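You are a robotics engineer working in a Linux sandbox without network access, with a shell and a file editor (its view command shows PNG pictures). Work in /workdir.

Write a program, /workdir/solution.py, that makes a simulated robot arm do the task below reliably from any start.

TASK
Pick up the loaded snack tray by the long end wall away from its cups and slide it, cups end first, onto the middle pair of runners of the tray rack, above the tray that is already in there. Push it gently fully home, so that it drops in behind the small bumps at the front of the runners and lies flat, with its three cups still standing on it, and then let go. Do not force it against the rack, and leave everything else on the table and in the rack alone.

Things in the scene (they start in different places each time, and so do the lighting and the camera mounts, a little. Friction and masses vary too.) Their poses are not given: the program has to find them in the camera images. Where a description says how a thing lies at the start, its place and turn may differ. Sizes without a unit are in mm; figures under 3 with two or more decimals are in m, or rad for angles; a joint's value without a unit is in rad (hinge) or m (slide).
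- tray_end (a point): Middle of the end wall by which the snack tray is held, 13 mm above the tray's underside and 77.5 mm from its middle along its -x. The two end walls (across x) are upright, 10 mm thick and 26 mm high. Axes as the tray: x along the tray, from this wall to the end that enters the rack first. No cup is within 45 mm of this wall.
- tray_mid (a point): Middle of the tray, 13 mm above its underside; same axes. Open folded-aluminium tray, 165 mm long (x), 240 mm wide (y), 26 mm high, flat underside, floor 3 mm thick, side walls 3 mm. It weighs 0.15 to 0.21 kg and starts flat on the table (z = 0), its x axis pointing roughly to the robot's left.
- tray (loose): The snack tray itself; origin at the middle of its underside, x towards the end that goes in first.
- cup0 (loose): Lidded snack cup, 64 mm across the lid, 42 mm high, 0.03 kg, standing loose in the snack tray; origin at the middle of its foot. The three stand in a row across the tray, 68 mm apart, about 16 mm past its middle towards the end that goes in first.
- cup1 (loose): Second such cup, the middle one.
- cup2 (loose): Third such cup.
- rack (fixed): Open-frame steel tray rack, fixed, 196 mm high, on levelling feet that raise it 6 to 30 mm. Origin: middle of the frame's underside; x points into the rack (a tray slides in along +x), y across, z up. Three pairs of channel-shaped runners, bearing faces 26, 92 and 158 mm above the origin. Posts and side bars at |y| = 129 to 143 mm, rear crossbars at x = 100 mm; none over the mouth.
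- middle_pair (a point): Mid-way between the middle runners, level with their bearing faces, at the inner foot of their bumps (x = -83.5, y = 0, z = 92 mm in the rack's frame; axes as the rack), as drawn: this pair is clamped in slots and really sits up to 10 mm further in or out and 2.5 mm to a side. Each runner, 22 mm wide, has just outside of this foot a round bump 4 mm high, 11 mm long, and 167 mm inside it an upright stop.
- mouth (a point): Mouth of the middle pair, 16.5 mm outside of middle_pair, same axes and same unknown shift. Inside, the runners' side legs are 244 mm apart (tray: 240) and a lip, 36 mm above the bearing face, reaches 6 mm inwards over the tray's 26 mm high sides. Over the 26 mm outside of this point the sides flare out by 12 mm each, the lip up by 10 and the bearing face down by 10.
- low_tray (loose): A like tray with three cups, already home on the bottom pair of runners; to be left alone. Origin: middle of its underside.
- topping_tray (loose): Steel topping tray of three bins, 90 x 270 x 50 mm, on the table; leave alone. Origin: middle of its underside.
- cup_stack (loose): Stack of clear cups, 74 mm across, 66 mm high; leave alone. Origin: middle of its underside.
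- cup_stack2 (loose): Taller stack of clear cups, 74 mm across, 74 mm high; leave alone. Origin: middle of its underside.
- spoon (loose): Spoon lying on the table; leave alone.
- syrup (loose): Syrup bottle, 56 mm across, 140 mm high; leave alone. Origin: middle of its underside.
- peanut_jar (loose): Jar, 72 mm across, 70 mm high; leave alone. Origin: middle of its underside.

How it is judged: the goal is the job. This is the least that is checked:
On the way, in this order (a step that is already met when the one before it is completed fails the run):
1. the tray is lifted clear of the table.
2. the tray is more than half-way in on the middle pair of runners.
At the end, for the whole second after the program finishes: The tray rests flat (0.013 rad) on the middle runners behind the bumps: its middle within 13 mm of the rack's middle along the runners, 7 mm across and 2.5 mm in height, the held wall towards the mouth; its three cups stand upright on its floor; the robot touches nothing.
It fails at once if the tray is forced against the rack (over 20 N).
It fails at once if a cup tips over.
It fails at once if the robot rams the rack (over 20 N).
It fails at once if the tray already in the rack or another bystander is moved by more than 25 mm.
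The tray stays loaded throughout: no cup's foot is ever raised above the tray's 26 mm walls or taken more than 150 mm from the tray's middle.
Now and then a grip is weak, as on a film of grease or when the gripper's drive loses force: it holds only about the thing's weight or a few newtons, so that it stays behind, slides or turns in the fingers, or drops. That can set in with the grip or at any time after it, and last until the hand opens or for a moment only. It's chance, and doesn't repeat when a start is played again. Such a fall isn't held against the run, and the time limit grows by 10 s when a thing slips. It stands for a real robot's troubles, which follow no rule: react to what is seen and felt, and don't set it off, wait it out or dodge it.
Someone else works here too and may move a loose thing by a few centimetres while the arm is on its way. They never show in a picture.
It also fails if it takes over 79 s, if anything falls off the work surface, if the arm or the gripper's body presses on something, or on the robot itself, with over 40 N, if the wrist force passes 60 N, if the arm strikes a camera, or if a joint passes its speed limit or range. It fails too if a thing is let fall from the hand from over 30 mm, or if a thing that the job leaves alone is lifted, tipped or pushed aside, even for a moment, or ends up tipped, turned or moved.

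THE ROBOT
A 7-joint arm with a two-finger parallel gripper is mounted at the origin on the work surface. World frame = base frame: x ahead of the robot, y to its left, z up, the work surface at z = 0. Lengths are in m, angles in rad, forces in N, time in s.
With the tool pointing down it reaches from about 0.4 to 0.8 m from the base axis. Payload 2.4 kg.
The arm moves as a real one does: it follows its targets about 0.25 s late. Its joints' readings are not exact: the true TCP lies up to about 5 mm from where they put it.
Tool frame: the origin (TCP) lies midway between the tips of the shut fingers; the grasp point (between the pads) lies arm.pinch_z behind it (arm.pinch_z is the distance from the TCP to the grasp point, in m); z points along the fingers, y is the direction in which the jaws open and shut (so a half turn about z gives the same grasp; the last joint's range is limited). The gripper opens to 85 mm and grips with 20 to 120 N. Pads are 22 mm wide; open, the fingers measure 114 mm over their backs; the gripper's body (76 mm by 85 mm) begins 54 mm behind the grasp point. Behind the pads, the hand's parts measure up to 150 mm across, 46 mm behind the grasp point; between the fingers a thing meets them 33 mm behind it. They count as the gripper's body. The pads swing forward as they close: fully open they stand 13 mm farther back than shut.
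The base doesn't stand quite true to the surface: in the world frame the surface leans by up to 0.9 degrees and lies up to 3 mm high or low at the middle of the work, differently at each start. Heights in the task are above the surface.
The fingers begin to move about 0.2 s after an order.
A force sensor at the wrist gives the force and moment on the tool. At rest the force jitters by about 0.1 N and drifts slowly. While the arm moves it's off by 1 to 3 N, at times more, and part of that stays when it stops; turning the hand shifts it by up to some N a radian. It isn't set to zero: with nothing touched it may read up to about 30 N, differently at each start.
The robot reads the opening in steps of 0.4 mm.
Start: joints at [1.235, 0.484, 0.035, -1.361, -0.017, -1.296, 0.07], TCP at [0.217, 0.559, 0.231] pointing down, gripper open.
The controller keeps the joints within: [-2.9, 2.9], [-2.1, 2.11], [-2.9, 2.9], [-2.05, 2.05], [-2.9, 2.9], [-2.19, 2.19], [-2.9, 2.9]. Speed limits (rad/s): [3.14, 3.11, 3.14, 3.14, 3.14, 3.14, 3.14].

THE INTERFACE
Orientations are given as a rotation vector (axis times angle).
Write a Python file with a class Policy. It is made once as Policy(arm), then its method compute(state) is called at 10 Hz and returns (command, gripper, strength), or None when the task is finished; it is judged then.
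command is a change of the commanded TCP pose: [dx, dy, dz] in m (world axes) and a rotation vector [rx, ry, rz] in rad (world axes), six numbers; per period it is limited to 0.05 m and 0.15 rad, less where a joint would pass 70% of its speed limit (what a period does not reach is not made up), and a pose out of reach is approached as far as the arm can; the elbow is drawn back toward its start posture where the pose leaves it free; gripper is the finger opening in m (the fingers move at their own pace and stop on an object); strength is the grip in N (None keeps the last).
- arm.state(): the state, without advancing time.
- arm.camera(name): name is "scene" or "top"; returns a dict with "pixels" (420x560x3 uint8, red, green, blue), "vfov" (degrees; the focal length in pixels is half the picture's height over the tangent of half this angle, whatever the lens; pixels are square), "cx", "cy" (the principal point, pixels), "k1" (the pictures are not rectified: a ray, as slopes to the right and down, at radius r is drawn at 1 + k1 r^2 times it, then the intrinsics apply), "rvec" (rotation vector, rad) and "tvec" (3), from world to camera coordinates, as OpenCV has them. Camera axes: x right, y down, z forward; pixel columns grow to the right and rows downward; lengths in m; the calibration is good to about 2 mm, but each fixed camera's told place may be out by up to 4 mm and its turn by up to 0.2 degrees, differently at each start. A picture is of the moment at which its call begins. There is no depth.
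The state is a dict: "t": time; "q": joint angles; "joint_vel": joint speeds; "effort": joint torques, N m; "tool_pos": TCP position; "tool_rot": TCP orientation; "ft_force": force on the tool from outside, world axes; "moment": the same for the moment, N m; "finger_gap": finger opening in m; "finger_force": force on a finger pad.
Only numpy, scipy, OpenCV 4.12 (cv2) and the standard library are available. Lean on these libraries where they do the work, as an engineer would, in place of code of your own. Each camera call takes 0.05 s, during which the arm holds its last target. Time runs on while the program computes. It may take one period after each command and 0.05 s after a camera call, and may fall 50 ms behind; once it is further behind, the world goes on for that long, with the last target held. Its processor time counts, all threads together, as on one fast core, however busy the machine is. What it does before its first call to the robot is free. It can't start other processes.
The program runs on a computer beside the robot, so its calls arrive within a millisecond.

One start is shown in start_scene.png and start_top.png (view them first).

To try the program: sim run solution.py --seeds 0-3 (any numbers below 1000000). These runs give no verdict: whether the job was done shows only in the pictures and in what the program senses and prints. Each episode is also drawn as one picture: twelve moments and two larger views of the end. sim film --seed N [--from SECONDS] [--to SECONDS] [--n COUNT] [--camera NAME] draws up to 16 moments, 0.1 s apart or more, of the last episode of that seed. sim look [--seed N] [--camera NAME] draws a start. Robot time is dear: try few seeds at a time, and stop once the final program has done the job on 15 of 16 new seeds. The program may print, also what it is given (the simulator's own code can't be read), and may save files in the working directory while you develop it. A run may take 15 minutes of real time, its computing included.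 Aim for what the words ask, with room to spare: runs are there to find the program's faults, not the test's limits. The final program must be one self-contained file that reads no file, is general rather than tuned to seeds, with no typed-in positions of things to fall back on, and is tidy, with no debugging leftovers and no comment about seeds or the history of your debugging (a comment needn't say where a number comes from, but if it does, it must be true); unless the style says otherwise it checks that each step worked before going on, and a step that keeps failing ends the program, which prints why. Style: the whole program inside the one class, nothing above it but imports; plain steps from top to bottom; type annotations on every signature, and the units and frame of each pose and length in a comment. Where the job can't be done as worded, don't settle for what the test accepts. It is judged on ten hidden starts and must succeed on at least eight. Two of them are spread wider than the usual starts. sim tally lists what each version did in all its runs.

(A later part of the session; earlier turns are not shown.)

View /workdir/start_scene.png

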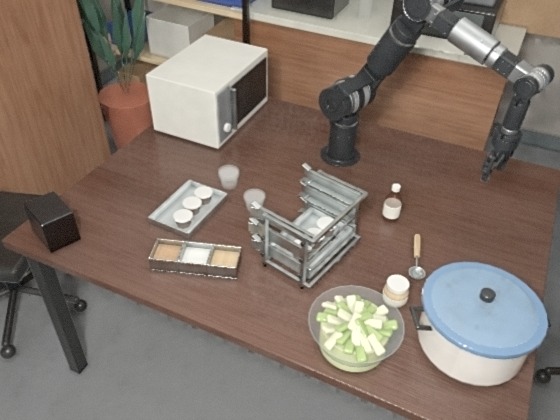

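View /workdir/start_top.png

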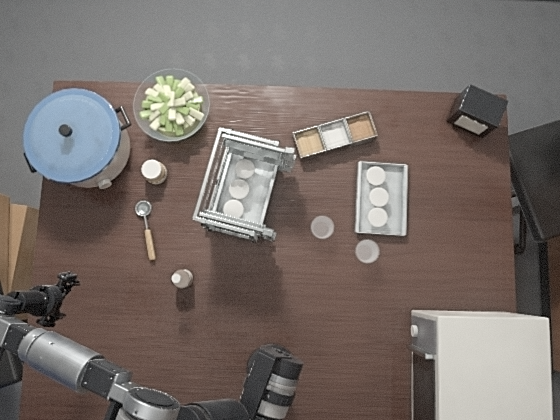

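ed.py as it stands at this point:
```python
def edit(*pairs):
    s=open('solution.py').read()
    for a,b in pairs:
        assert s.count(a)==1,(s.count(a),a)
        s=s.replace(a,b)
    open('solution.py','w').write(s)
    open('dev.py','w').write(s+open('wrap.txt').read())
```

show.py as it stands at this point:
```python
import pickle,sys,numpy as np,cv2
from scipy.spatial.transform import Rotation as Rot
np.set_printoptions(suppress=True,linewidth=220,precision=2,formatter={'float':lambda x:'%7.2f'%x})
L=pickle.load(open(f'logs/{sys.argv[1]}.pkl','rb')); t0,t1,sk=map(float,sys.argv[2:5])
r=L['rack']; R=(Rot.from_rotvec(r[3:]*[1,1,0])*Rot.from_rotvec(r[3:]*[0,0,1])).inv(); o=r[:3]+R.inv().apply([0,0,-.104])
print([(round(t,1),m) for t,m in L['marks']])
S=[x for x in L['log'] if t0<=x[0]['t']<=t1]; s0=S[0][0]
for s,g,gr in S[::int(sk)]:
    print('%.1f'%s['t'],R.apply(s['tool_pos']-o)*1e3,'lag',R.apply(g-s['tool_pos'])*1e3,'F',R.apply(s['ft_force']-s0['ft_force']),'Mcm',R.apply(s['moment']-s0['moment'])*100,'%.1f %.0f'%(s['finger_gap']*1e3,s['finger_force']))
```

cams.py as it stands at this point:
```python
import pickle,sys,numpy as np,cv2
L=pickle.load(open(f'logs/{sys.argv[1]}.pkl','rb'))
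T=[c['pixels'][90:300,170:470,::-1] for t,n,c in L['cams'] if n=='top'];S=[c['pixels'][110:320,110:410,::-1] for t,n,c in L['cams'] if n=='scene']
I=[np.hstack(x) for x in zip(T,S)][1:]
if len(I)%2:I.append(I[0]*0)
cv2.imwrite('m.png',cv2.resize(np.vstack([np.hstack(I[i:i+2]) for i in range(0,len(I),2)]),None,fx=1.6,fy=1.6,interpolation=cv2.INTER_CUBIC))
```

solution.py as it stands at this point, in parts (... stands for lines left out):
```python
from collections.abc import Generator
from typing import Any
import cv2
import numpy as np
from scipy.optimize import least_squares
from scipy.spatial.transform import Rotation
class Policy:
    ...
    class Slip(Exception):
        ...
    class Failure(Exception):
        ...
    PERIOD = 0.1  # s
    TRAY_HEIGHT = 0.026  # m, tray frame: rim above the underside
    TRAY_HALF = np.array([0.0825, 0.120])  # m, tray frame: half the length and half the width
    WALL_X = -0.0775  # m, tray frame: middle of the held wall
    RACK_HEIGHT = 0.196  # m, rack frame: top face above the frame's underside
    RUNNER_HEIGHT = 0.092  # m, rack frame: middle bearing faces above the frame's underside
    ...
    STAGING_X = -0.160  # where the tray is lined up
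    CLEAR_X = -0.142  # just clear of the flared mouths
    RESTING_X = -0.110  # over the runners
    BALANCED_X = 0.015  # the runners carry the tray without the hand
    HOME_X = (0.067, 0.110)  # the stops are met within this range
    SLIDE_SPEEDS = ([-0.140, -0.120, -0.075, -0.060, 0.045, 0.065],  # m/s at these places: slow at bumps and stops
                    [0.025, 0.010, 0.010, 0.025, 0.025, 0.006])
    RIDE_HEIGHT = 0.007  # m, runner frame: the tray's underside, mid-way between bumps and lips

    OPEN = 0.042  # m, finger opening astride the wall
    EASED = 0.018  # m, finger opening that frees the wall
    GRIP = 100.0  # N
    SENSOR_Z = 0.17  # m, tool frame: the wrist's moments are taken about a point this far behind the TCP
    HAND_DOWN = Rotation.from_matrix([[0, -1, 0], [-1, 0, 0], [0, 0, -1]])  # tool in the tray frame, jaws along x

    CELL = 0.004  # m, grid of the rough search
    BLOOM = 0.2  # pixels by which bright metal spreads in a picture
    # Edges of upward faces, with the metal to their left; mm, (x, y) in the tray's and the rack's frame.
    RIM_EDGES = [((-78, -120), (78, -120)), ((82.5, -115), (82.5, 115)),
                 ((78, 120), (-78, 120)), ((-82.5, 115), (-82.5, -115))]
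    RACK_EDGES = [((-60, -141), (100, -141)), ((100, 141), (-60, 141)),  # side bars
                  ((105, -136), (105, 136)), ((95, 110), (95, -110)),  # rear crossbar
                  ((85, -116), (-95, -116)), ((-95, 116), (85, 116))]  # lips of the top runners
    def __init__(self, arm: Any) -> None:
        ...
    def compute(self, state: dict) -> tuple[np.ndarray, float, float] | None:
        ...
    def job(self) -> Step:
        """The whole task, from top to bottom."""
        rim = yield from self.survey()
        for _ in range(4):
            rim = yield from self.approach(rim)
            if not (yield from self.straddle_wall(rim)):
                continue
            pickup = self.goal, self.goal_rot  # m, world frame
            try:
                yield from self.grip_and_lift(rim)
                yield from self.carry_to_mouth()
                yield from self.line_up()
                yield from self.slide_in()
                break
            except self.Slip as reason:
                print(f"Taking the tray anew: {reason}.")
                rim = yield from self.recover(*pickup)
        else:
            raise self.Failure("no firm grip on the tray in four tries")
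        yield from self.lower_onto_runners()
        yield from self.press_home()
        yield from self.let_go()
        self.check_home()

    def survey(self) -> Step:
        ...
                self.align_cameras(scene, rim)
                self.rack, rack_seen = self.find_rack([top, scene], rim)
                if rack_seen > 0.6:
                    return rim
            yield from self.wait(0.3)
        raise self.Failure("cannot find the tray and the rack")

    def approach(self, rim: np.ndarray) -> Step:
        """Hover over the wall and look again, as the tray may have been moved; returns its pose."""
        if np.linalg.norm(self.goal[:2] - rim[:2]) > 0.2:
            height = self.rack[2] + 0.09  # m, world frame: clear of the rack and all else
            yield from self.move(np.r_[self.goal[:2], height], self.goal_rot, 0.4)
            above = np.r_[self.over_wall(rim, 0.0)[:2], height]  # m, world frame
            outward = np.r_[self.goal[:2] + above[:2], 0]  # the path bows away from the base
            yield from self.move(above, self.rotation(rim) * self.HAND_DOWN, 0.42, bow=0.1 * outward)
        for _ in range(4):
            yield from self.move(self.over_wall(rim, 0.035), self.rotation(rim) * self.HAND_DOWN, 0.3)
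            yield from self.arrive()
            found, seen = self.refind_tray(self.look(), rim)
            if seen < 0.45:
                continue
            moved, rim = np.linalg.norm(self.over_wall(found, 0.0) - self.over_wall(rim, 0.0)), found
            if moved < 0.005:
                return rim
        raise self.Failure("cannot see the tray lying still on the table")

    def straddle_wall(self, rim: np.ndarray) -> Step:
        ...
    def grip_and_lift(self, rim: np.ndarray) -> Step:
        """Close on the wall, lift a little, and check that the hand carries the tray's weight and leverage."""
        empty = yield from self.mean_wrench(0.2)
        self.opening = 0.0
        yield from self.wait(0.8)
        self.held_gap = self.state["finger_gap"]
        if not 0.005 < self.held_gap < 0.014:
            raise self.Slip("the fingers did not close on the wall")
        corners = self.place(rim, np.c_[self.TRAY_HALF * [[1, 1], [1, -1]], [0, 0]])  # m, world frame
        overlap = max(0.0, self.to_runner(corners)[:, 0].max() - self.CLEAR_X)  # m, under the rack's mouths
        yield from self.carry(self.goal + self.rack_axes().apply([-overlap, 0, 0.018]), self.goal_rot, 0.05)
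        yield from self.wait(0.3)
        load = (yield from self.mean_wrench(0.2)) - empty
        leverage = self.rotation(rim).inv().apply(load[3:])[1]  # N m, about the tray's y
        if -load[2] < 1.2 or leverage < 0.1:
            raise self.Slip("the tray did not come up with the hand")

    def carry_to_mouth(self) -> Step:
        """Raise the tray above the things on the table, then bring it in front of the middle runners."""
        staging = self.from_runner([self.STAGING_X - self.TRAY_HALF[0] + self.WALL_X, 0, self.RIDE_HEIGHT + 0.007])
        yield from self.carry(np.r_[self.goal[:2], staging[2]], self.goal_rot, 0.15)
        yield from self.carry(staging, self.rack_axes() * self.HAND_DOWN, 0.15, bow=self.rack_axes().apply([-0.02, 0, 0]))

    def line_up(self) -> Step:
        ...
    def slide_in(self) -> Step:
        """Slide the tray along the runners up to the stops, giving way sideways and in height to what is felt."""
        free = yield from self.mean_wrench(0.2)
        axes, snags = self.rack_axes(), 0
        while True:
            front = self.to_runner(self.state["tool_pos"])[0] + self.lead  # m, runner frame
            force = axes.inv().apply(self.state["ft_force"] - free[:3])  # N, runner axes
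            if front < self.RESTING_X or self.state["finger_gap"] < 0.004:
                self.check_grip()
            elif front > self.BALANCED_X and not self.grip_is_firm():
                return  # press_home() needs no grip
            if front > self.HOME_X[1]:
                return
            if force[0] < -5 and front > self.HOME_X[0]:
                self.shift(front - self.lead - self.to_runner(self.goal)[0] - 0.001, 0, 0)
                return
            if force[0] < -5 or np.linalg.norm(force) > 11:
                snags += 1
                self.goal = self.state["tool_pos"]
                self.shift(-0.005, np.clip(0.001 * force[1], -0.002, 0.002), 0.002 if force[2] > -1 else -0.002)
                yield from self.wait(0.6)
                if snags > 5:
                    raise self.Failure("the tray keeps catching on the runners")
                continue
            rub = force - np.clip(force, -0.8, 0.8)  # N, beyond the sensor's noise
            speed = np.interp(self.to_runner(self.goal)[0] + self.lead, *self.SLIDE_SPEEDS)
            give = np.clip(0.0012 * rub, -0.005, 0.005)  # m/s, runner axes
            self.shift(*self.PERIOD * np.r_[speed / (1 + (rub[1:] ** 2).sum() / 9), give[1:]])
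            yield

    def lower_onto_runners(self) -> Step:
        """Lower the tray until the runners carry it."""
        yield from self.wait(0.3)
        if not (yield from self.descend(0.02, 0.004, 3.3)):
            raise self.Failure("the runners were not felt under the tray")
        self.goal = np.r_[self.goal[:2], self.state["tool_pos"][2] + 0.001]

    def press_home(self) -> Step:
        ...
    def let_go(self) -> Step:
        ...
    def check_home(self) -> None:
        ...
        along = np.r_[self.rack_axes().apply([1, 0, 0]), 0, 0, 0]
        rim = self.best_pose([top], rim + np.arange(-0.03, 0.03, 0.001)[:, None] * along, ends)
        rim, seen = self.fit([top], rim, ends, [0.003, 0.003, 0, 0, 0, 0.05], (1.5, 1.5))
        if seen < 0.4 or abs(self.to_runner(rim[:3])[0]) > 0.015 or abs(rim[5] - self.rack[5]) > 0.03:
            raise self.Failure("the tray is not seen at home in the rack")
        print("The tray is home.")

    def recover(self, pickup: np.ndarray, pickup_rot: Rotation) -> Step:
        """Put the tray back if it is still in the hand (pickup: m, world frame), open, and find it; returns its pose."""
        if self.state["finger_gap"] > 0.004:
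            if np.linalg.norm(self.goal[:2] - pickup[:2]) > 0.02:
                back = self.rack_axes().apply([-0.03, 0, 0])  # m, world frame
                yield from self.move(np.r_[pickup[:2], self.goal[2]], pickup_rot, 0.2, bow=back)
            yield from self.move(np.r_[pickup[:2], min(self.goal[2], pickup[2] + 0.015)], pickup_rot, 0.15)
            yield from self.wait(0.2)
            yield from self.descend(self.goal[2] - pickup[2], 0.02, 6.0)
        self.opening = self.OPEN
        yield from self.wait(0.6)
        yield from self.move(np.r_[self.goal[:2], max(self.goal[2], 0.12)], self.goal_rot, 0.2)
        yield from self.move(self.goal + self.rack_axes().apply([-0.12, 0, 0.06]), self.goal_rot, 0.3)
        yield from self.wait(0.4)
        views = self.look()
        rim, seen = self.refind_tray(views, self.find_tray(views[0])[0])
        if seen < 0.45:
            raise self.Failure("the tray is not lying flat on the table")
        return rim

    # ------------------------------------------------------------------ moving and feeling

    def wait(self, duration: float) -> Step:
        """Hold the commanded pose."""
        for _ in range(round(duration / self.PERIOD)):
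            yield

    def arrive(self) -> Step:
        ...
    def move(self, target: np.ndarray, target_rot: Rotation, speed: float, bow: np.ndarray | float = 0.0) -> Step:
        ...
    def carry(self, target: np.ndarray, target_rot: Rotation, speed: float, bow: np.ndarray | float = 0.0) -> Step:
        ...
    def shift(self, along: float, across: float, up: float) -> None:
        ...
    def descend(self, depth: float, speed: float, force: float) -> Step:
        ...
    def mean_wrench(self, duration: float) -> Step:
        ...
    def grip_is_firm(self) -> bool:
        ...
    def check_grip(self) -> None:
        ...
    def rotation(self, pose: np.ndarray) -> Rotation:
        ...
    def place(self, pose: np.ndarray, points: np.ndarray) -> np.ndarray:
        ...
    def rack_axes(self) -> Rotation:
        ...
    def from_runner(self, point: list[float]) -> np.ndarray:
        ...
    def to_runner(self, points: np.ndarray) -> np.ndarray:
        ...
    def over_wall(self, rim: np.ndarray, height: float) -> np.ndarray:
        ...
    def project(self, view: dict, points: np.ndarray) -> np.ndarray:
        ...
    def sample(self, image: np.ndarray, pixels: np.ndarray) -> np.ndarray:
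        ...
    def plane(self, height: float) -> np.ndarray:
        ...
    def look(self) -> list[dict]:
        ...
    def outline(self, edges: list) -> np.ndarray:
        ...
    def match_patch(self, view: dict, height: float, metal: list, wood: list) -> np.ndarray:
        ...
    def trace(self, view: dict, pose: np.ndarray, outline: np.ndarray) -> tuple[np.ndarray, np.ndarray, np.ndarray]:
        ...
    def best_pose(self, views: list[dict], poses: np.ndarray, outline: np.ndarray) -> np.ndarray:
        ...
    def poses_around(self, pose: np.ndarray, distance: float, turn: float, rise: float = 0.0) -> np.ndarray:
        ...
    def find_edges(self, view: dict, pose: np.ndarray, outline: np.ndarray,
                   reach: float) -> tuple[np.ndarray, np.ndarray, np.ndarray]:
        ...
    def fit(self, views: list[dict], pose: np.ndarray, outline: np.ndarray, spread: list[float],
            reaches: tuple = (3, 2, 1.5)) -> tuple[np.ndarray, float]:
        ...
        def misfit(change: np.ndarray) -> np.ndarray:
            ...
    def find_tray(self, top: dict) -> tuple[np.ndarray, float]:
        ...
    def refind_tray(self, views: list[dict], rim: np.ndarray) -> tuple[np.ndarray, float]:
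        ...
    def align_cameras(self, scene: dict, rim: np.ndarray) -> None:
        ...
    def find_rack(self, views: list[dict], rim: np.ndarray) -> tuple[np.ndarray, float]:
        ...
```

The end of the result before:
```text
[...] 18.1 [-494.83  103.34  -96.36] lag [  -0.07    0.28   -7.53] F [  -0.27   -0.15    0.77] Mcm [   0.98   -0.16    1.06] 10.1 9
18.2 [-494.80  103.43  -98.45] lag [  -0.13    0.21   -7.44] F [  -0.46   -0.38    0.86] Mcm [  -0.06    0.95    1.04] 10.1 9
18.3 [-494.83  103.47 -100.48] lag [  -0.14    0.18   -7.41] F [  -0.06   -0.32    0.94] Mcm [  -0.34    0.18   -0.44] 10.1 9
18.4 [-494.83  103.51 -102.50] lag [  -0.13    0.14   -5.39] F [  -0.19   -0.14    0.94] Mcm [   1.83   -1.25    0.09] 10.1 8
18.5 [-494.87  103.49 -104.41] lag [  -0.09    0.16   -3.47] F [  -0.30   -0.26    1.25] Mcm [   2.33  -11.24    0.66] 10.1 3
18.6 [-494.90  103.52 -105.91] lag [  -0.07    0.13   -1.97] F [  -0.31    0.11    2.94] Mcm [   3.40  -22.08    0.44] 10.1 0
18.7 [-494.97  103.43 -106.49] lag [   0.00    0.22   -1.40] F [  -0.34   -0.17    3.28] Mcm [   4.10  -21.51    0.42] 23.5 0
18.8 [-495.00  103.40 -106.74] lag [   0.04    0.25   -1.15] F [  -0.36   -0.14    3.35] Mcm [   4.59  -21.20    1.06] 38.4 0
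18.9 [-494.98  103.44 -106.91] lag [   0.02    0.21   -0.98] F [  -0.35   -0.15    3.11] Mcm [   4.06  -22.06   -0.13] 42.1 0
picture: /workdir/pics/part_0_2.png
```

```bash
cd /workdir; cat > t4.py <<'E'
import pickle,glob,numpy as np
from solution import Policy
np.set_printoptions(suppress=True,precision=1,linewidth=200)
class Arm:
    def __init__(s,L): s.L=L; s.i=0
    def state(s): return s.L['log'][0][0]
    def camera(s,n): s.i+=1; return s.L['cams'][s.i-1][2]
out=[]
for f in sorted(glob.glob('logs/*.pkl')):
    L=pickle.load(open(f,'rb')); p=Policy(Arm(L)); v=p.look(); rim,_=p.find_tray(v[0])
    sc=p.best_pose([v[1]],p.poses_around(rim,.024,0),p.rim_outline); sc,_=p.fit([v[1]],sc,p.rim_outline,[.02,.02,0,0,0,.02])
    d=p.rotation(rim).inv().apply(sc[:3]-rim[:3])*1e3
    p.align_cameras(v[1],rim); p.rack=L['rack']
    t=[m[0] for m in L['marks'] if m[1]=='slide_in'][0]
    i=max(k for k,c in enumerate(L['cams']) if c[0]<t and c[1]=='top'); p.arm.i=i; v=p.look()
    st=[x[0] for x in L['log'] if x[0]['t']>L['cams'][i][0]][0]; tool=st['tool_pos']
    r=np.r_[tool+p.rack_axes().apply([.0775,0,.019]),p.rack[3:]]
    r=p.best_pose(v,p.poses_around(r,.018,.05,.012),p.rim_outline[:,::3]); r,_=p.fit(v,r,p.rim_outline,[.01,.01,.01,.02,.02,.05])
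    e=p.rack_axes().inv().apply(r[:3]-tool)*1e3-[77.5,0,19]
    print(f,d,e); out.append([d[0],e[0]])
o=np.array(out); print([(w,np.sqrt(np.mean((o[:,1]+w*o[:,0])**2)).round(1),abs(o[:,1]+w*o[:,0]).max().round(1)) for w in(0,.2,.3,.4,.5)])
E
python3 t4.py
```

```text
logs/05724.pkl [ 4.1 -9.6  0. ] [-0.7  0.1  4.6]
logs/09740.pkl [-0.9 -3.   0. ] [-0.1 -0.6 -0.8]
logs/14078.pkl [5.6 0.5 0. ] [0.5 1.8 4. ]
logs/16418.pkl [ -3.9 -10.1   0. ] [8.  4.1 0.4]
logs/17065.pkl [6.  1.5 0. ] [ 2.8  1.  -0.2]
logs/17379.pkl [-4.8 -4.2  0. ] [2.7 2.4 2.9]
logs/17601.pkl [-0.6  4.   0. ] [-0.3  0.5 -3. ]
logs/19602.pkl [11.2 -6.9  0. ] [3.7 2.  5.9]
logs/20176.pkl [-1.5 -4.3  0. ] [ 2.8 -1.1  2.5]
logs/21321.pkl [ 1.3 -3.7  0. ] [ 0.3  1.6 -1.4]
logs/21952.pkl [-0.1 -5.7  0. ] [ 3.9  0.2 -5.2]
logs/32980.pkl [ 5.1 -8.1  0. ] [0.2 0.8 0.3]
[(0, np.float64(3.1), np.float64(8.0)), (0.2, np.float64(3.3), np.float64(7.2)), (0.3, np.float64(3.5), np.float64(7.1)), (0.4, np.float64(3.8), np.float64(8.2)), (0.5, np.float64(4.1), np.float64(9.3))]
```

```bash
cd /workdir; python3 - <<'E'
from ed import edit
s=open('solution.py').read()
def between(a,b): return s[s.index(a):s.index(b)]
edit((between('        rim = yield from self.survey()','        yield from self.lower_onto_runners()'),
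'''        rim = yield from self.survey()
        yield from self.swing_over(rim)
        astride = False  # whether the open fingers stand either side of the wall
        for _ in range(6):
            if not astride:
                rim = yield from self.hover(rim)
                if not (yield from self.straddle_wall(rim)):
                    continue
            pickup = self.goal, self.goal_rot  # m, world frame
            try:
                yield from self.grip_and_lift(rim)
                yield from self.carry_to_mouth()
                yield from self.line_up()
                yield from self.slide_in()
                break
            except self.Slip as reason:
                print(f"Taking the tray anew: {reason}.")
                astride = self.state["finger_gap"] > self.EMPTY and (yield from self.put_back(rim, *pickup))
                if not astride:
                    rim = yield from self.find_dropped_tray()
        else:
            raise self.Failure("no firm grip on the tray in six tries")
'''),
(between('    def approach','        for _ in range(4):\n            yield from self.move(self.over'),
'''    def swing_over(self, rim: np.ndarray) -> Step:
        """Rise, and swing over the rack to above the tray."""
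        height = self.rack[2] + 0.09  # m, world frame: clear of the rack and all else
        yield from self.move(np.r_[self.goal[:2], height], self.goal_rot, 0.4)
        above = np.r_[self.over_wall(rim, 0.0)[:2], height]  # m, world frame
        outward = 0.1 * np.r_[self.goal[:2] + above[:2], 0]  # m, world axes: the path bows away from the base
        yield from self.move(above, self.rotation(rim) * self.HAND_DOWN, 0.42, bow=outward)

    def hover(self, rim: np.ndarray) -> Step:
        """Hover over the wall and look again, as the tray may have been moved; returns its pose."""
'''),
(between('    def recover','    # ------------------------------------------------------------------ moving'),
'''    def put_back(self, rim: np.ndarray, pickup: np.ndarray, pickup_rot: Rotation) -> Step:
        """Set the tray down where it was taken (TCP, m, world frame) and open; returns whether it lies as before."""
        if np.linalg.norm(self.goal[:2] - pickup[:2]) > 0.02:
            inside = self.to_runner(self.goal)[0] + self.TRAY_HALF[0] - self.WALL_X - self.STAGING_X  # m
            yield from self.move(self.goal - self.rack_axes().apply([max(inside, 0.0), 0, 0]), self.goal_rot, 0.1)
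            back = self.rack_axes().apply([-0.02, 0, 0])  # m, world axes
            yield from self.move(np.r_[pickup[:2], self.goal[2]], pickup_rot, 0.2, bow=back)
        yield from self.move(np.r_[pickup[:2], min(self.goal[2], pickup[2] + 0.02)], pickup_rot, 0.15)
        yield from self.wait(0.2)
        yield from self.descend(self.goal[2] - pickup[2], 0.012, 6.0)
        self.opening = self.OPEN
        yield from self.wait(0.6)
        if (yield from self.descend(self.goal[2] - pickup[2], 0.01, 3.0)):
            return False
        found, seen = self.refind_tray(self.look(), rim)
        return seen > 0.45 and np.linalg.norm(found[:2] - rim[:2]) < 0.018 and abs(found[5] - rim[5]) < 0.06

    def find_dropped_tray(self) -> Step:
        """Open, move out of the cameras' way, find the tray on the table and go above it; returns its pose."""
        self.opening = self.OPEN
        yield from self.wait(0.4)
        yield from self.move(np.r_[self.goal[:2], max(self.goal[2], 0.14)], self.goal_rot, 0.25)
        yield from self.move(self.goal + self.rack_axes().apply([-0.14, 0, 0]), self.goal_rot, 0.3)
        yield from self.wait(0.4)
        views = self.look()
        rim, seen = self.refind_tray(views, self.find_tray(views[0])[0])
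        if seen < 0.55:
            raise self.Failure("the tray is not lying flat on the table")
        yield from self.move(self.over_wall(rim, 0.11), self.rotation(rim) * self.HAND_DOWN, 0.3)
        return rim

'''),
('self.state["finger_gap"] < 0.004:','self.state["finger_gap"] < self.EMPTY:'),
('if not 0.005 < self.held_gap','if not self.EMPTY < self.held_gap'),
('''    GRIP = 100.0''','''    EMPTY = 0.004  # m, below this finger opening there is nothing in the hand
    GRIP = 100.0'''),
('''np.clip(force, -0.8, 0.8)  # N, beyond the sensor's noise''','''np.clip(force, -0.8, [0.8, 0.8, 3.5])  # N, beyond the noise and the tray's weight'''),
('self.descend(0.02, 0.004, 3.3)','self.descend(0.028, 0.004, 3.3)'),
('self.HAND_DOWN, 0.42, bow=outward)\n\n    def hover','self.HAND_DOWN, 0.42, bow=outward)\n\n    def hover') if False else ('    CELL = ','    CELL = '),
)
E
sed -i "s/'recover','carry_to_mouth'/'put_back','find_dropped_tray'/; s/'let_go',//" wrap.txt; cat solution.py wrap.txt > dev.py
cat > inj.txt <<'E'

_B2=Policy
class Policy(_B2):
    done=False; on=False
    def compute(s,st):
        r=super().compute(st)
        if r is None or s.cur is None: return r
        s.mode={'16418':'drop','19602':'flare','05724':'out'}.get(s.tag,'none')
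        front=s.to_runner(st['tool_pos'])[0]+s.lead; dt=st['t']-s.L['marks'][-1][0]
        if not s.done and {'drop':s.cur=='carry_to_mouth' and dt>.1,'flare':s.cur=='slide_in' and front>-.125,'out':s.cur=='slide_in' and front>-.05}.get(s.mode): s.done=s.on=True; s.t0=st['t']; print('inject',s.mode,st['t'])
        if s.on and r[1]>0: s.on=False
        if s.on and s.mode=='flare': return r[0],0.0100,20.
        if s.on and st['t']-s.t0<.55:
            s.held=None
            return r[0],0.016,20.
        return r
    def check_grip(s):
        if s.on and s.mode!='flare' and s.state['t']-s.t0<1.1: return
        super().check_grip()
E
cat dev.py inj.txt > devi.py; sim run devi.py --seeds 1-3 | grep -v -E "printed|let_go"
```

```text
seed 1: ran (61.06 s, 0.46 s of it while the program computed)
  peaks (forces smoothed over 0.04 s; joint_speed as a share of its limit): {'wrist_N': 11.26, 'joint_speed': 0.23}
    tag 16418
       fit t6.3 [-401.7 -114.8 -103.5] [-0.69 -0.03 20.59] 0.84 tcp-> [ 72.5  26.9 -35.4]
    12.5 straddle_wall tcp [-474.1 -142.3 -100.5] front -474.1 F [-0.8 -0.5 -0.3] [ 0.8  2.7 10.5]
    inject drop 15.0333
    Taking the tray anew: the grip gave way.
       fit t18.3 [-390.  -110.  -103.6] [-0.69 -0.03 20.81] 0.97 tcp-> [ 219.    24.7 -114.9]
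       fit t18.3 [-390.1 -110.1 -103.6] [-0.69 -0.03 20.9 ] 0.98 tcp-> [ 218.9   24.7 -114.9]
    19.5 find_dropped_tray tcp [-489.2 -137.    34.2] front -489.2 F [-1.1 -0.5 -1. ] [1.3 0.6 0.3]
       fit t20.8 [-390.3 -110.1 -103.6] [-0.69 -0.03 20.97] 0.79 tcp-> [ 72.2  27.5 -36.3]
    26.8 straddle_wall tcp [-462.8 -137.4  -99.6] front -462.8 F [-1.  -0.6 -0.6] [0.9 0.4 7.1]
       fit t32.9 [-235.     3.7    6.6] [ 1.09  0.19 -0.04] 0.79 tcp-> [85.5  3.7 18. ]
    51.3 slide_in tcp [-81.3  -4.2  15.4] front 86.6 F [-5.9 -0.5 -1. ] [0.1 0.7 1.1]
    53.7 lower_onto_runners tcp [-82.5  -4.4   8.1] front 85.4 F [ 0.   0.  -1.2] [7.8 1.7 3.6]
    56.6 press_home tcp [-77.5  -4.4   9.8] front 90.4 F [-7.1 -2.6 -5.4] [0.3 0.  0.1]
       fit t59.7 [ 2.5  0.1 -0. ] [ 0.    0.   -0.37] 1.0 tcp-> [ 304.4    4.1 -104.1]
    The tray is home.
seed 2: ran (70.59 s, 0.59 s of it while the program computed)
  peaks (forces smoothed over 0.04 s; joint_speed as a share of its limit): {'wrist_N': 13.78, 'joint_speed': 0.26}
    tag 19602
       fit t6.6 [-417.6  112.2 -110.6] [0.4  0.82 6.47] 0.82 tcp-> [ 76.5   8.6 -36. ]
    13.2 straddle_wall tcp [-494.9  103.6 -109.5] front -494.9 F [-0.4 -0.4 -0.5] [ 2.1  1.7 11.3]
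       fit t19.5 [-239.2    1.8   12.9] [-0.18  0.07  0.26] 0.72 tcp-> [81.2  1.6 24.2]
    inject flare 22.6333
    Taking the tray anew: the grip gave way.
    22.9 slide_in tcp [-283.8   -1.3    9.3] front -120.2 F [-0.9 -0.6 -0.6] [0.3 0.3 0.5]
       fit t28.8 [-413.5  112.7 -110.7] [0.4  0.81 6.68] 0.75 tcp-> [81.6  9.3 22.5]
    28.8 put_back tcp [-495.1  103.4 -107.2] front -331.5 F [-0.6 -0.8 -0.8] [0.8 0.4 3.1]
    Taking the tray anew: the tray met an obstacle.
       fit t31.4 [-413.4  112.7 -110.7] [0.4  0.81 6.82] 0.77 tcp-> [81.6  9.4 22.4]
    31.4 put_back tcp [-495.   103.3 -107.1] front -331.3 F [-0.3 -0.4  0. ] [0. 0. 3.]
    Taking the tray anew: the tray met an obstacle.
       fit t34.3 [-413.6  112.5 -110.7] [0.4  0.81 6.7 ] 0.77 tcp-> [81.5  9.  22.3]
    34.3 put_back tcp [-495.1  103.5 -107.1] front -331.5 F [-0.3 -0.5 -0.2] [0.3 0.  2.9]
    Taking the tray anew: the tray met an obstacle.
       fit t36.9 [-413.3  112.8 -110.7] [0.4  0.81 6.67] 0.75 tcp-> [81.5  9.4 22.3]
    36.9 put_back tcp [-494.8  103.4 -107. ] front -331.2 F [-0.4  0.  -0.5] [0.  0.6 2.8]
       fit t43.4 [-239.1    2.2   11.6] [-0.16  0.12  0.22] 0.71 tcp-> [81.2  2.1 23. ]
    60.8 slide_in tcp [-82.3  -1.6  10.6] front 81.3 F [-6.6 -0.8 -0.6] [0.4 0.8 0.7]
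    63.2 lower_onto_runners tcp [-83.9  -1.9   3.5] front 79.8 F [ 0.  -1.4 -1.1] [7.4 0.1 3.7]
    66.1 press_home tcp [-78.4  -1.7   5.3] front 85.2 F [-6.2 -1.8 -6.7] [0.3 0.  0. ]
       fit t69.2 [-5.2 -0.1 -0. ] [ 0.    0.   -0.02] 1.0 tcp-> [296.6   1.8 -99.7]
    The tray is home.
seed 3: ran (32.19 s, 0.39 s of it while the program computed)
  peaks (forces smoothed over 0.04 s; joint_speed as a share of its limit): {'wrist_N': 13.92, 'joint_speed': 0.24}
    tag 05724
       fit t6.2 [-354.6   52.2 -104. ] [ 0.66 -0.34 12.03] 0.81 tcp-> [ 76.1  16.5 -34.5]
    12.7 straddle_wall tcp [-430.2   36.5 -103.6] front -430.2 F [-0.8 -0.6 -1.2] [ 1.5  2.1 12.6]
       fit t18.0 [-244.1    0.1   12.2] [-0.62 -0.18 -0.07] 0.73 tcp-> [76.9 -0.2 23.5]
    inject out 27.3333
    Taking the tray anew: the grip gave way.
    28.5 slide_in tcp [-200.    -2.8   13.7] front -40.6 F [-8.7 -2.8 -0.9] [0.4 0.7 8.7]
       fit t30.6 [-337.2  -64.  -105.3] [ 0.69 -0.26 -1.23] 0.29 tcp-> [   0.9  -61.1 -116.3]
       fit t30.6 [-280.2  -66.1 -105.1] [ 0.69 -0.28  0.59] 0.27 tcp-> [  57.9  -63.1 -116. ]
    Stopped: the tray is not lying flat on the table.
    30.6 find_dropped_tray tcp [-338.1   -2.9   37. ] front -178.6 F [-0.7 -1.   0. ] [1.3 0.2 2.2]
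seed 1 drawn, picture: /workdir/pics/film_36_1.png
seed 2 drawn, picture: /workdir/pics/film_36_2.png
seed 3 drawn, picture: /workdir/pics/film_36_3.png
3 run
```

```bash
cd /workdir; python3 show.py 19602 28.2 32.8 1; python3 show.py 05724 27.2 29.5 1; python3 cams.py 05724
```

View /workdir/pics/film_36_3.png

```text
[(0.0, 'swing_over'), (4.6, 'hover'), (6.6, 'straddle_wall'), (13.2, 'grip_and_lift'), (15.5, 'carry_to_mouth'), (18.9, 'line_up'), (20.5, 'slide_in'), (22.9, 'put_back'), (28.8, 'grip_and_lift'), (30.4, 'put_back'), (31.4, 'grip_and_lift'), (33.1, 'put_back'), (34.3, 'grip_and_lift'), (35.9, 'put_back'), (36.9, 'grip_and_lift'), (39.4, 'carry_to_mouth'), (42.8, 'line_up'), (44.3, 'slide_in'), (60.8, 'lower_onto_runners'), (63.2, 'press_home'), (66.1, 'let_go'), (69.2, None)]
28.2 [-494.93  103.51 -104.58] lag [  -0.06    0.12   -3.50] F [   0.00    0.00    0.00] Mcm [   0.00    0.00    0.00] 10.1 8
28.3 [-494.96  103.51 -105.73] lag [  -0.03    0.12   -2.35] F [  -0.15    0.29    0.51] Mcm [   1.50   -7.59    0.34] 10.1 5
28.4 [-494.99  103.54 -106.64] lag [  -0.01    0.08   -1.45] F [  -0.21    0.02    0.86] Mcm [   3.16  -12.98    0.52] 10.1 3
28.5 [-495.04  103.49 -106.89] lag [   0.05    0.13   -1.20] F [  -0.07   -0.03    2.60] Mcm [   4.69  -21.95    0.39] 23.5 0
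28.6 [-495.11  103.41 -107.00] lag [   0.12    0.21   -1.09] F [  -0.06   -0.17    2.58] Mcm [   4.55  -22.37    1.02] 38.4 0
28.7 [-495.09  103.38 -107.12] lag [   0.09    0.24   -0.96] F [  -0.20   -0.27    2.64] Mcm [   4.80  -21.94    0.38] 42.1 0
28.8 [-495.09  103.40 -107.22] lag [   0.10    0.22   -0.87] F [  -0.15   -0.18    2.73] Mcm [   4.27  -22.09    1.22] 42.1 0
29.1 [-494.97  103.64 -107.46] lag [  -0.02   -0.02   -0.62] F [  -0.20   -0.11    2.61] Mcm [   4.39  -22.73    0.32] 42.1 0
29.2 [-494.95  103.64 -107.48] lag [  -0.04   -0.02   -0.61] F [  -0.21   -0.09    2.63] Mcm [   4.37  -22.39    0.52] 42.1 0
29.3 [-494.97  103.65 -107.49] lag [  -0.02   -0.03   -0.60] F [  -0.18   -0.19    2.60] Mcm [   4.90  -23.18   -0.52] 42.1 0
29.4 [-494.98  103.67 -107.48] lag [  -0.01   -0.05   -0.60] F [  -0.27   -0.07    2.62] Mcm [   4.51  -21.78    0.60] 42.1 0
29.5 [-495.00  103.68 -107.47] lag [   0.01   -0.06   -0.61] F [  -0.21    0.09    2.53] Mcm [   3.27  -21.96   -0.16] 28.7 0
29.6 [-494.99  103.68 -107.47] lag [   0.00   -0.05   -0.62] F [  -0.28   -0.01    2.57] Mcm [   5.04  -21.99   -0.14] 13.8 0
29.7 [-495.12  103.56 -107.23] lag [   0.12    0.06   -0.86] F [   0.79   -0.42   16.16] Mcm [   1.69  -46.71   -1.59] 7.8 100
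29.8 [-495.12  103.56 -107.23] lag [   0.12    0.07   -0.85] F [   0.48   -0.66   15.62] Mcm [  -0.62  -41.71    0.41] 7.8 100
29.9 [-495.12  103.55 -107.23] lag [   0.12    0.07   -0.86] F [   0.41   -0.78   15.31] Mcm [  -3.13  -40.48   -0.36] 7.8 100
30.0 [-495.13  103.56 -107.22] lag [   0.14    0.06   -0.18] F [   0.46   -0.75   15.26] Mcm [  -4.38  -40.02   -0.69] 7.8 100
30.1 [-495.13  103.56 -107.22] lag [   0.14    0.07    1.76] F [   0.23   -0.77   15.01] Mcm [  -4.75  -39.34   -0.64] 7.8 100
30.2 [-495.12  103.56 -107.22] lag [   0.13    0.07    4.69] F [   0.31   -0.88   14.87] Mcm [  -7.05  -38.92   -2.49] 7.8 100
30.3 [-495.11  103.59 -107.18] lag [   0.12    0.04    8.10] F [  -0.92   -1.03    6.20] Mcm [ -12.91  -18.20   -2.70] 7.8 99
30.4 [-494.68  104.17 -106.82] lag [  -0.30   -0.55    0.00] F [   0.01    0.09    0.23] Mcm [  -5.78   -9.30   -2.55] 7.8 98
30.5 [-494.21  104.67 -104.70] lag [  -0.76   -1.05   -2.11] F [  -0.06    0.44   -0.47] Mcm [   0.93   -2.13    0.30] 7.8 98
30.6 [-494.35  104.35 -103.18] lag [  -0.63   -0.74   -3.63] F [  -0.13    0.10   -0.23] Mcm [  -1.03   -0.54    0.21] 7.8 98
30.7 [-494.64  103.97 -103.53] lag [  -0.36   -0.35   -4.49] F [  -0.17    0.44   -0.24] Mcm [  -1.06   -0.36   -0.14] 7.8 98
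30.8 [-494.80  103.75 -104.64] lag [  -0.20   -0.12   -3.37] F [  -0.05    0.08   -0.44] Mcm [   0.66   -0.66   -0.23] 7.8 98
30.9 [-494.84  103.65 -105.69] lag [  -0.15   -0.02   -2.32] F [  -0.30    0.16   -0.30] Mcm [  -0.33    0.23    0.94] 7.8 98
31.0 [-494.83  103.62 -106.57] lag [  -0.16    0.01   -1.44] F [  -0.40    0.33    0.66] Mcm [   4.85  -10.25    1.47] 7.8 98
31.1 [-494.88  103.45 -106.79] lag [  -0.11    0.18   -1.22] F [  -0.35    0.12    2.53] Mcm [   4.09  -21.49    0.08] 21.3 0
31.2 [-495.00  103.29 -106.84] lag [   0.01    0.34   -1.17] F [  -0.24    0.32    2.51] Mcm [   4.05  -22.98    0.23] 36.2 0
31.3 [-495.00  103.29 -107.00] lag [   0.01    0.33   -1.02] F [  -0.12    0.15    2.44] Mcm [   4.14  -22.16   -0.17] 42.1 0
31.4 [-494.99  103.30 -107.13] lag [  -0.00    0.33   -0.89] F [  -0.03    0.22    2.36] Mcm [   4.40  -21.77    0.30] 42.1 0
31.7 [-494.99  103.30 -107.25] lag [  -0.00    0.32   -0.76] F [  -0.02    0.07    2.32] Mcm [   4.61  -22.55   -0.15] 42.1 0
31.8 [-494.99  103.30 -107.27] lag [  -0.00    0.32   -0.74] F [   0.04    0.25    2.35] Mcm [   3.86  -22.37    0.42] 42.1 0
31.9 [-495.00  103.31 -107.29] lag [   0.01    0.31   -0.73] F [   0.08    0.06    2.33] Mcm [   3.95  -22.70   -0.10] 42.1 0
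32.0 [-495.16  103.48 -107.26] lag [   0.16    0.14   -0.76] F [   0.12    0.30    2.29] Mcm [   5.15  -23.10   -0.18] 42.1 0
32.1 [-495.22  103.53 -107.24] lag [   0.23    0.09   -0.77] F [   0.02    0.30    2.05] Mcm [   4.16  -22.47    0.26] 28.7 0
32.2 [-495.20  103.52 -107.25] lag [   0.21    0.10   -0.77] F [   0.16    0.35    2.20] Mcm [   4.07  -22.33   -0.66] 13.8 0
32.3 [-495.37  103.37 -106.98] lag [   0.38    0.25   -1.03] F [   2.58    0.95   13.82] Mcm [  24.88  -73.31    4.83] 7.8 100
32.4 [-495.39  103.38 -106.98] lag [   0.40    0.24   -1.03] F [   2.45    1.04   13.56] Mcm [  21.60  -69.59    3.41] 7.8 100
32.5 [-495.37  103.37 -106.98] lag [   0.38    0.25   -1.04] F [   2.22    1.05   13.64] Mcm [  22.60  -69.91    3.71] 7.8 100
32.6 [-495.38  103.38 -106.98] lag [   0.39    0.25   -0.35] F [   2.25    1.08   13.55] Mcm [  22.42  -69.35    3.96] 7.8 100
32.7 [-495.37  103.38 -106.98] lag [   0.38    0.24    1.60] F [   2.28    1.00   13.56] Mcm [  21.65  -69.41    3.05] 7.8 100
32.8 [-495.39  103.39 -106.98] lag [   0.40    0.24    4.52] F [   2.30    0.90   13.54] Mcm [  23.27  -69.47    2.75] 7.8 100
[(0.0, 'swing_over'), (4.3, 'hover'), (6.2, 'straddle_wall'), (12.7, 'grip_and_lift'), (15.0, 'carry_to_mouth'), (17.4, 'line_up'), (18.9, 'slide_in'), (28.5, 'find_dropped_tray'), (30.6, None)]
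27.2 [-209.92   -0.13   10.49] lag [   8.89   -0.01   -0.71] F [   0.00    0.00    0.00] Mcm [   0.00    0.00    0.00] 7.8 98
27.3 [-207.43   -0.14   10.49] lag [   8.90    0.00   -0.70] F [  -0.16   -0.13   -0.16] Mcm [   0.95   -0.05    6.89] 7.8 98
27.4 [-204.61   -0.18   10.46] lag [   8.57    0.04   -0.68] F [   0.03    0.14   -0.48] Mcm [  -1.74   -1.60    2.06] 7.8 98
27.5 [-202.02   -0.23   10.45] lag [   8.49    0.09   -0.67] F [   0.12    0.32   -0.29] Mcm [   1.12   -1.68    1.89] 7.8 98
27.6 [-199.52   -0.31   10.63] lag [   8.48    0.17   -0.85] F [  -2.70   -0.07    1.47] Mcm [  11.58   39.08   10.44] 16.0 2
27.7 [-197.96   -0.63   11.01] lag [   8.88    0.36   -1.10] F [  -4.45   -1.39    4.83] Mcm [ -17.75   61.65   12.64] 16.0 2
27.8 [-196.17   -0.87   11.21] lag [  -5.00   -2.00    2.00] F [  -6.67   -1.60    7.13] Mcm [ -25.69  102.53   14.52] 16.0 3
27.9 [-194.68   -1.01   11.44] lag [  -6.49   -1.86    1.77] F [  -8.29   -2.20    9.13] Mcm [ -30.31  140.78   15.26] 16.0 4
28.0 [-194.69   -1.11   11.84] lag [  -6.48   -1.76    1.37] F [  -1.50    0.41    4.36] Mcm [   7.70    5.30   10.89] 16.0 1
28.1 [-196.00   -1.37   12.91] lag [  -5.17   -1.50    0.30] F [   0.32    0.70    2.62] Mcm [  15.86  -26.19    9.89] 16.0 0
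28.2 [-198.04   -2.35   13.86] lag [  -3.12   -0.52   -0.65] F [   0.06    0.60    1.64] Mcm [  16.81  -24.24   12.89] 4.1 96
28.3 [-199.29   -2.59   13.80] lag [  -1.88   -0.28   -0.59] F [   0.33    0.54    1.98] Mcm [  14.89  -23.08   10.25] 3.4 98
28.4 [-199.77   -2.71   13.69] lag [   1.10   -0.16   -0.48] F [   0.46    0.45    1.76] Mcm [  14.79  -22.15   11.31] 3.4 98
28.5 [-200.04   -2.81   13.69] lag [   1.38   -0.06   -0.48] F [   0.43    0.56    1.68] Mcm [  16.82  -20.82   11.12] 3.4 98
28.6 [-200.06   -2.84   13.70] lag [   1.39   -0.03   -0.49] F [   0.13    0.77    1.53] Mcm [  18.87  -16.72   11.57] 3.4 98
28.7 [-199.89   -2.89   13.73] lag [   1.23    0.02   -0.52] F [  -0.11    0.44    1.80] Mcm [  16.09  -11.40   10.75] 3.4 98
28.8 [-199.54   -3.02   13.86] lag [   0.88    0.15   -0.65] F [   0.66    0.47    2.79] Mcm [  14.01  -25.96   10.58] 16.8 0
28.9 [-199.17   -3.09   13.94] lag [   0.48    0.18    2.62] F [   0.44    0.48    2.73] Mcm [  14.64  -26.24    8.70] 31.7 0
29.0 [-198.86   -3.07   13.96] lag [   0.13    0.06   10.69] F [   0.24    0.38    2.93] Mcm [  14.15  -25.68    9.06] 41.8 0
29.1 [-198.75   -2.75   14.16] lag [  -0.01   -0.36   18.58] F [   0.53    0.67    2.77] Mcm [  13.76  -25.93    8.99] 42.1 0
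29.2 [-198.67   -2.37   16.44] lag [  -0.10   -0.78   19.66] F [   0.23    0.86    2.48] Mcm [  14.92  -24.85   10.11] 42.1 0
29.3 [-198.68   -2.71   22.64] lag [  -4.31   -0.44   13.45] F [  -0.34    0.60    3.40] Mcm [  15.32  -24.23    8.33] 42.1 0
29.4 [-198.67   -3.39   29.68] lag [ -16.48    0.25    6.42] F [   0.69    0.14    3.48] Mcm [  14.30  -25.64   10.21] 42.1 0
```

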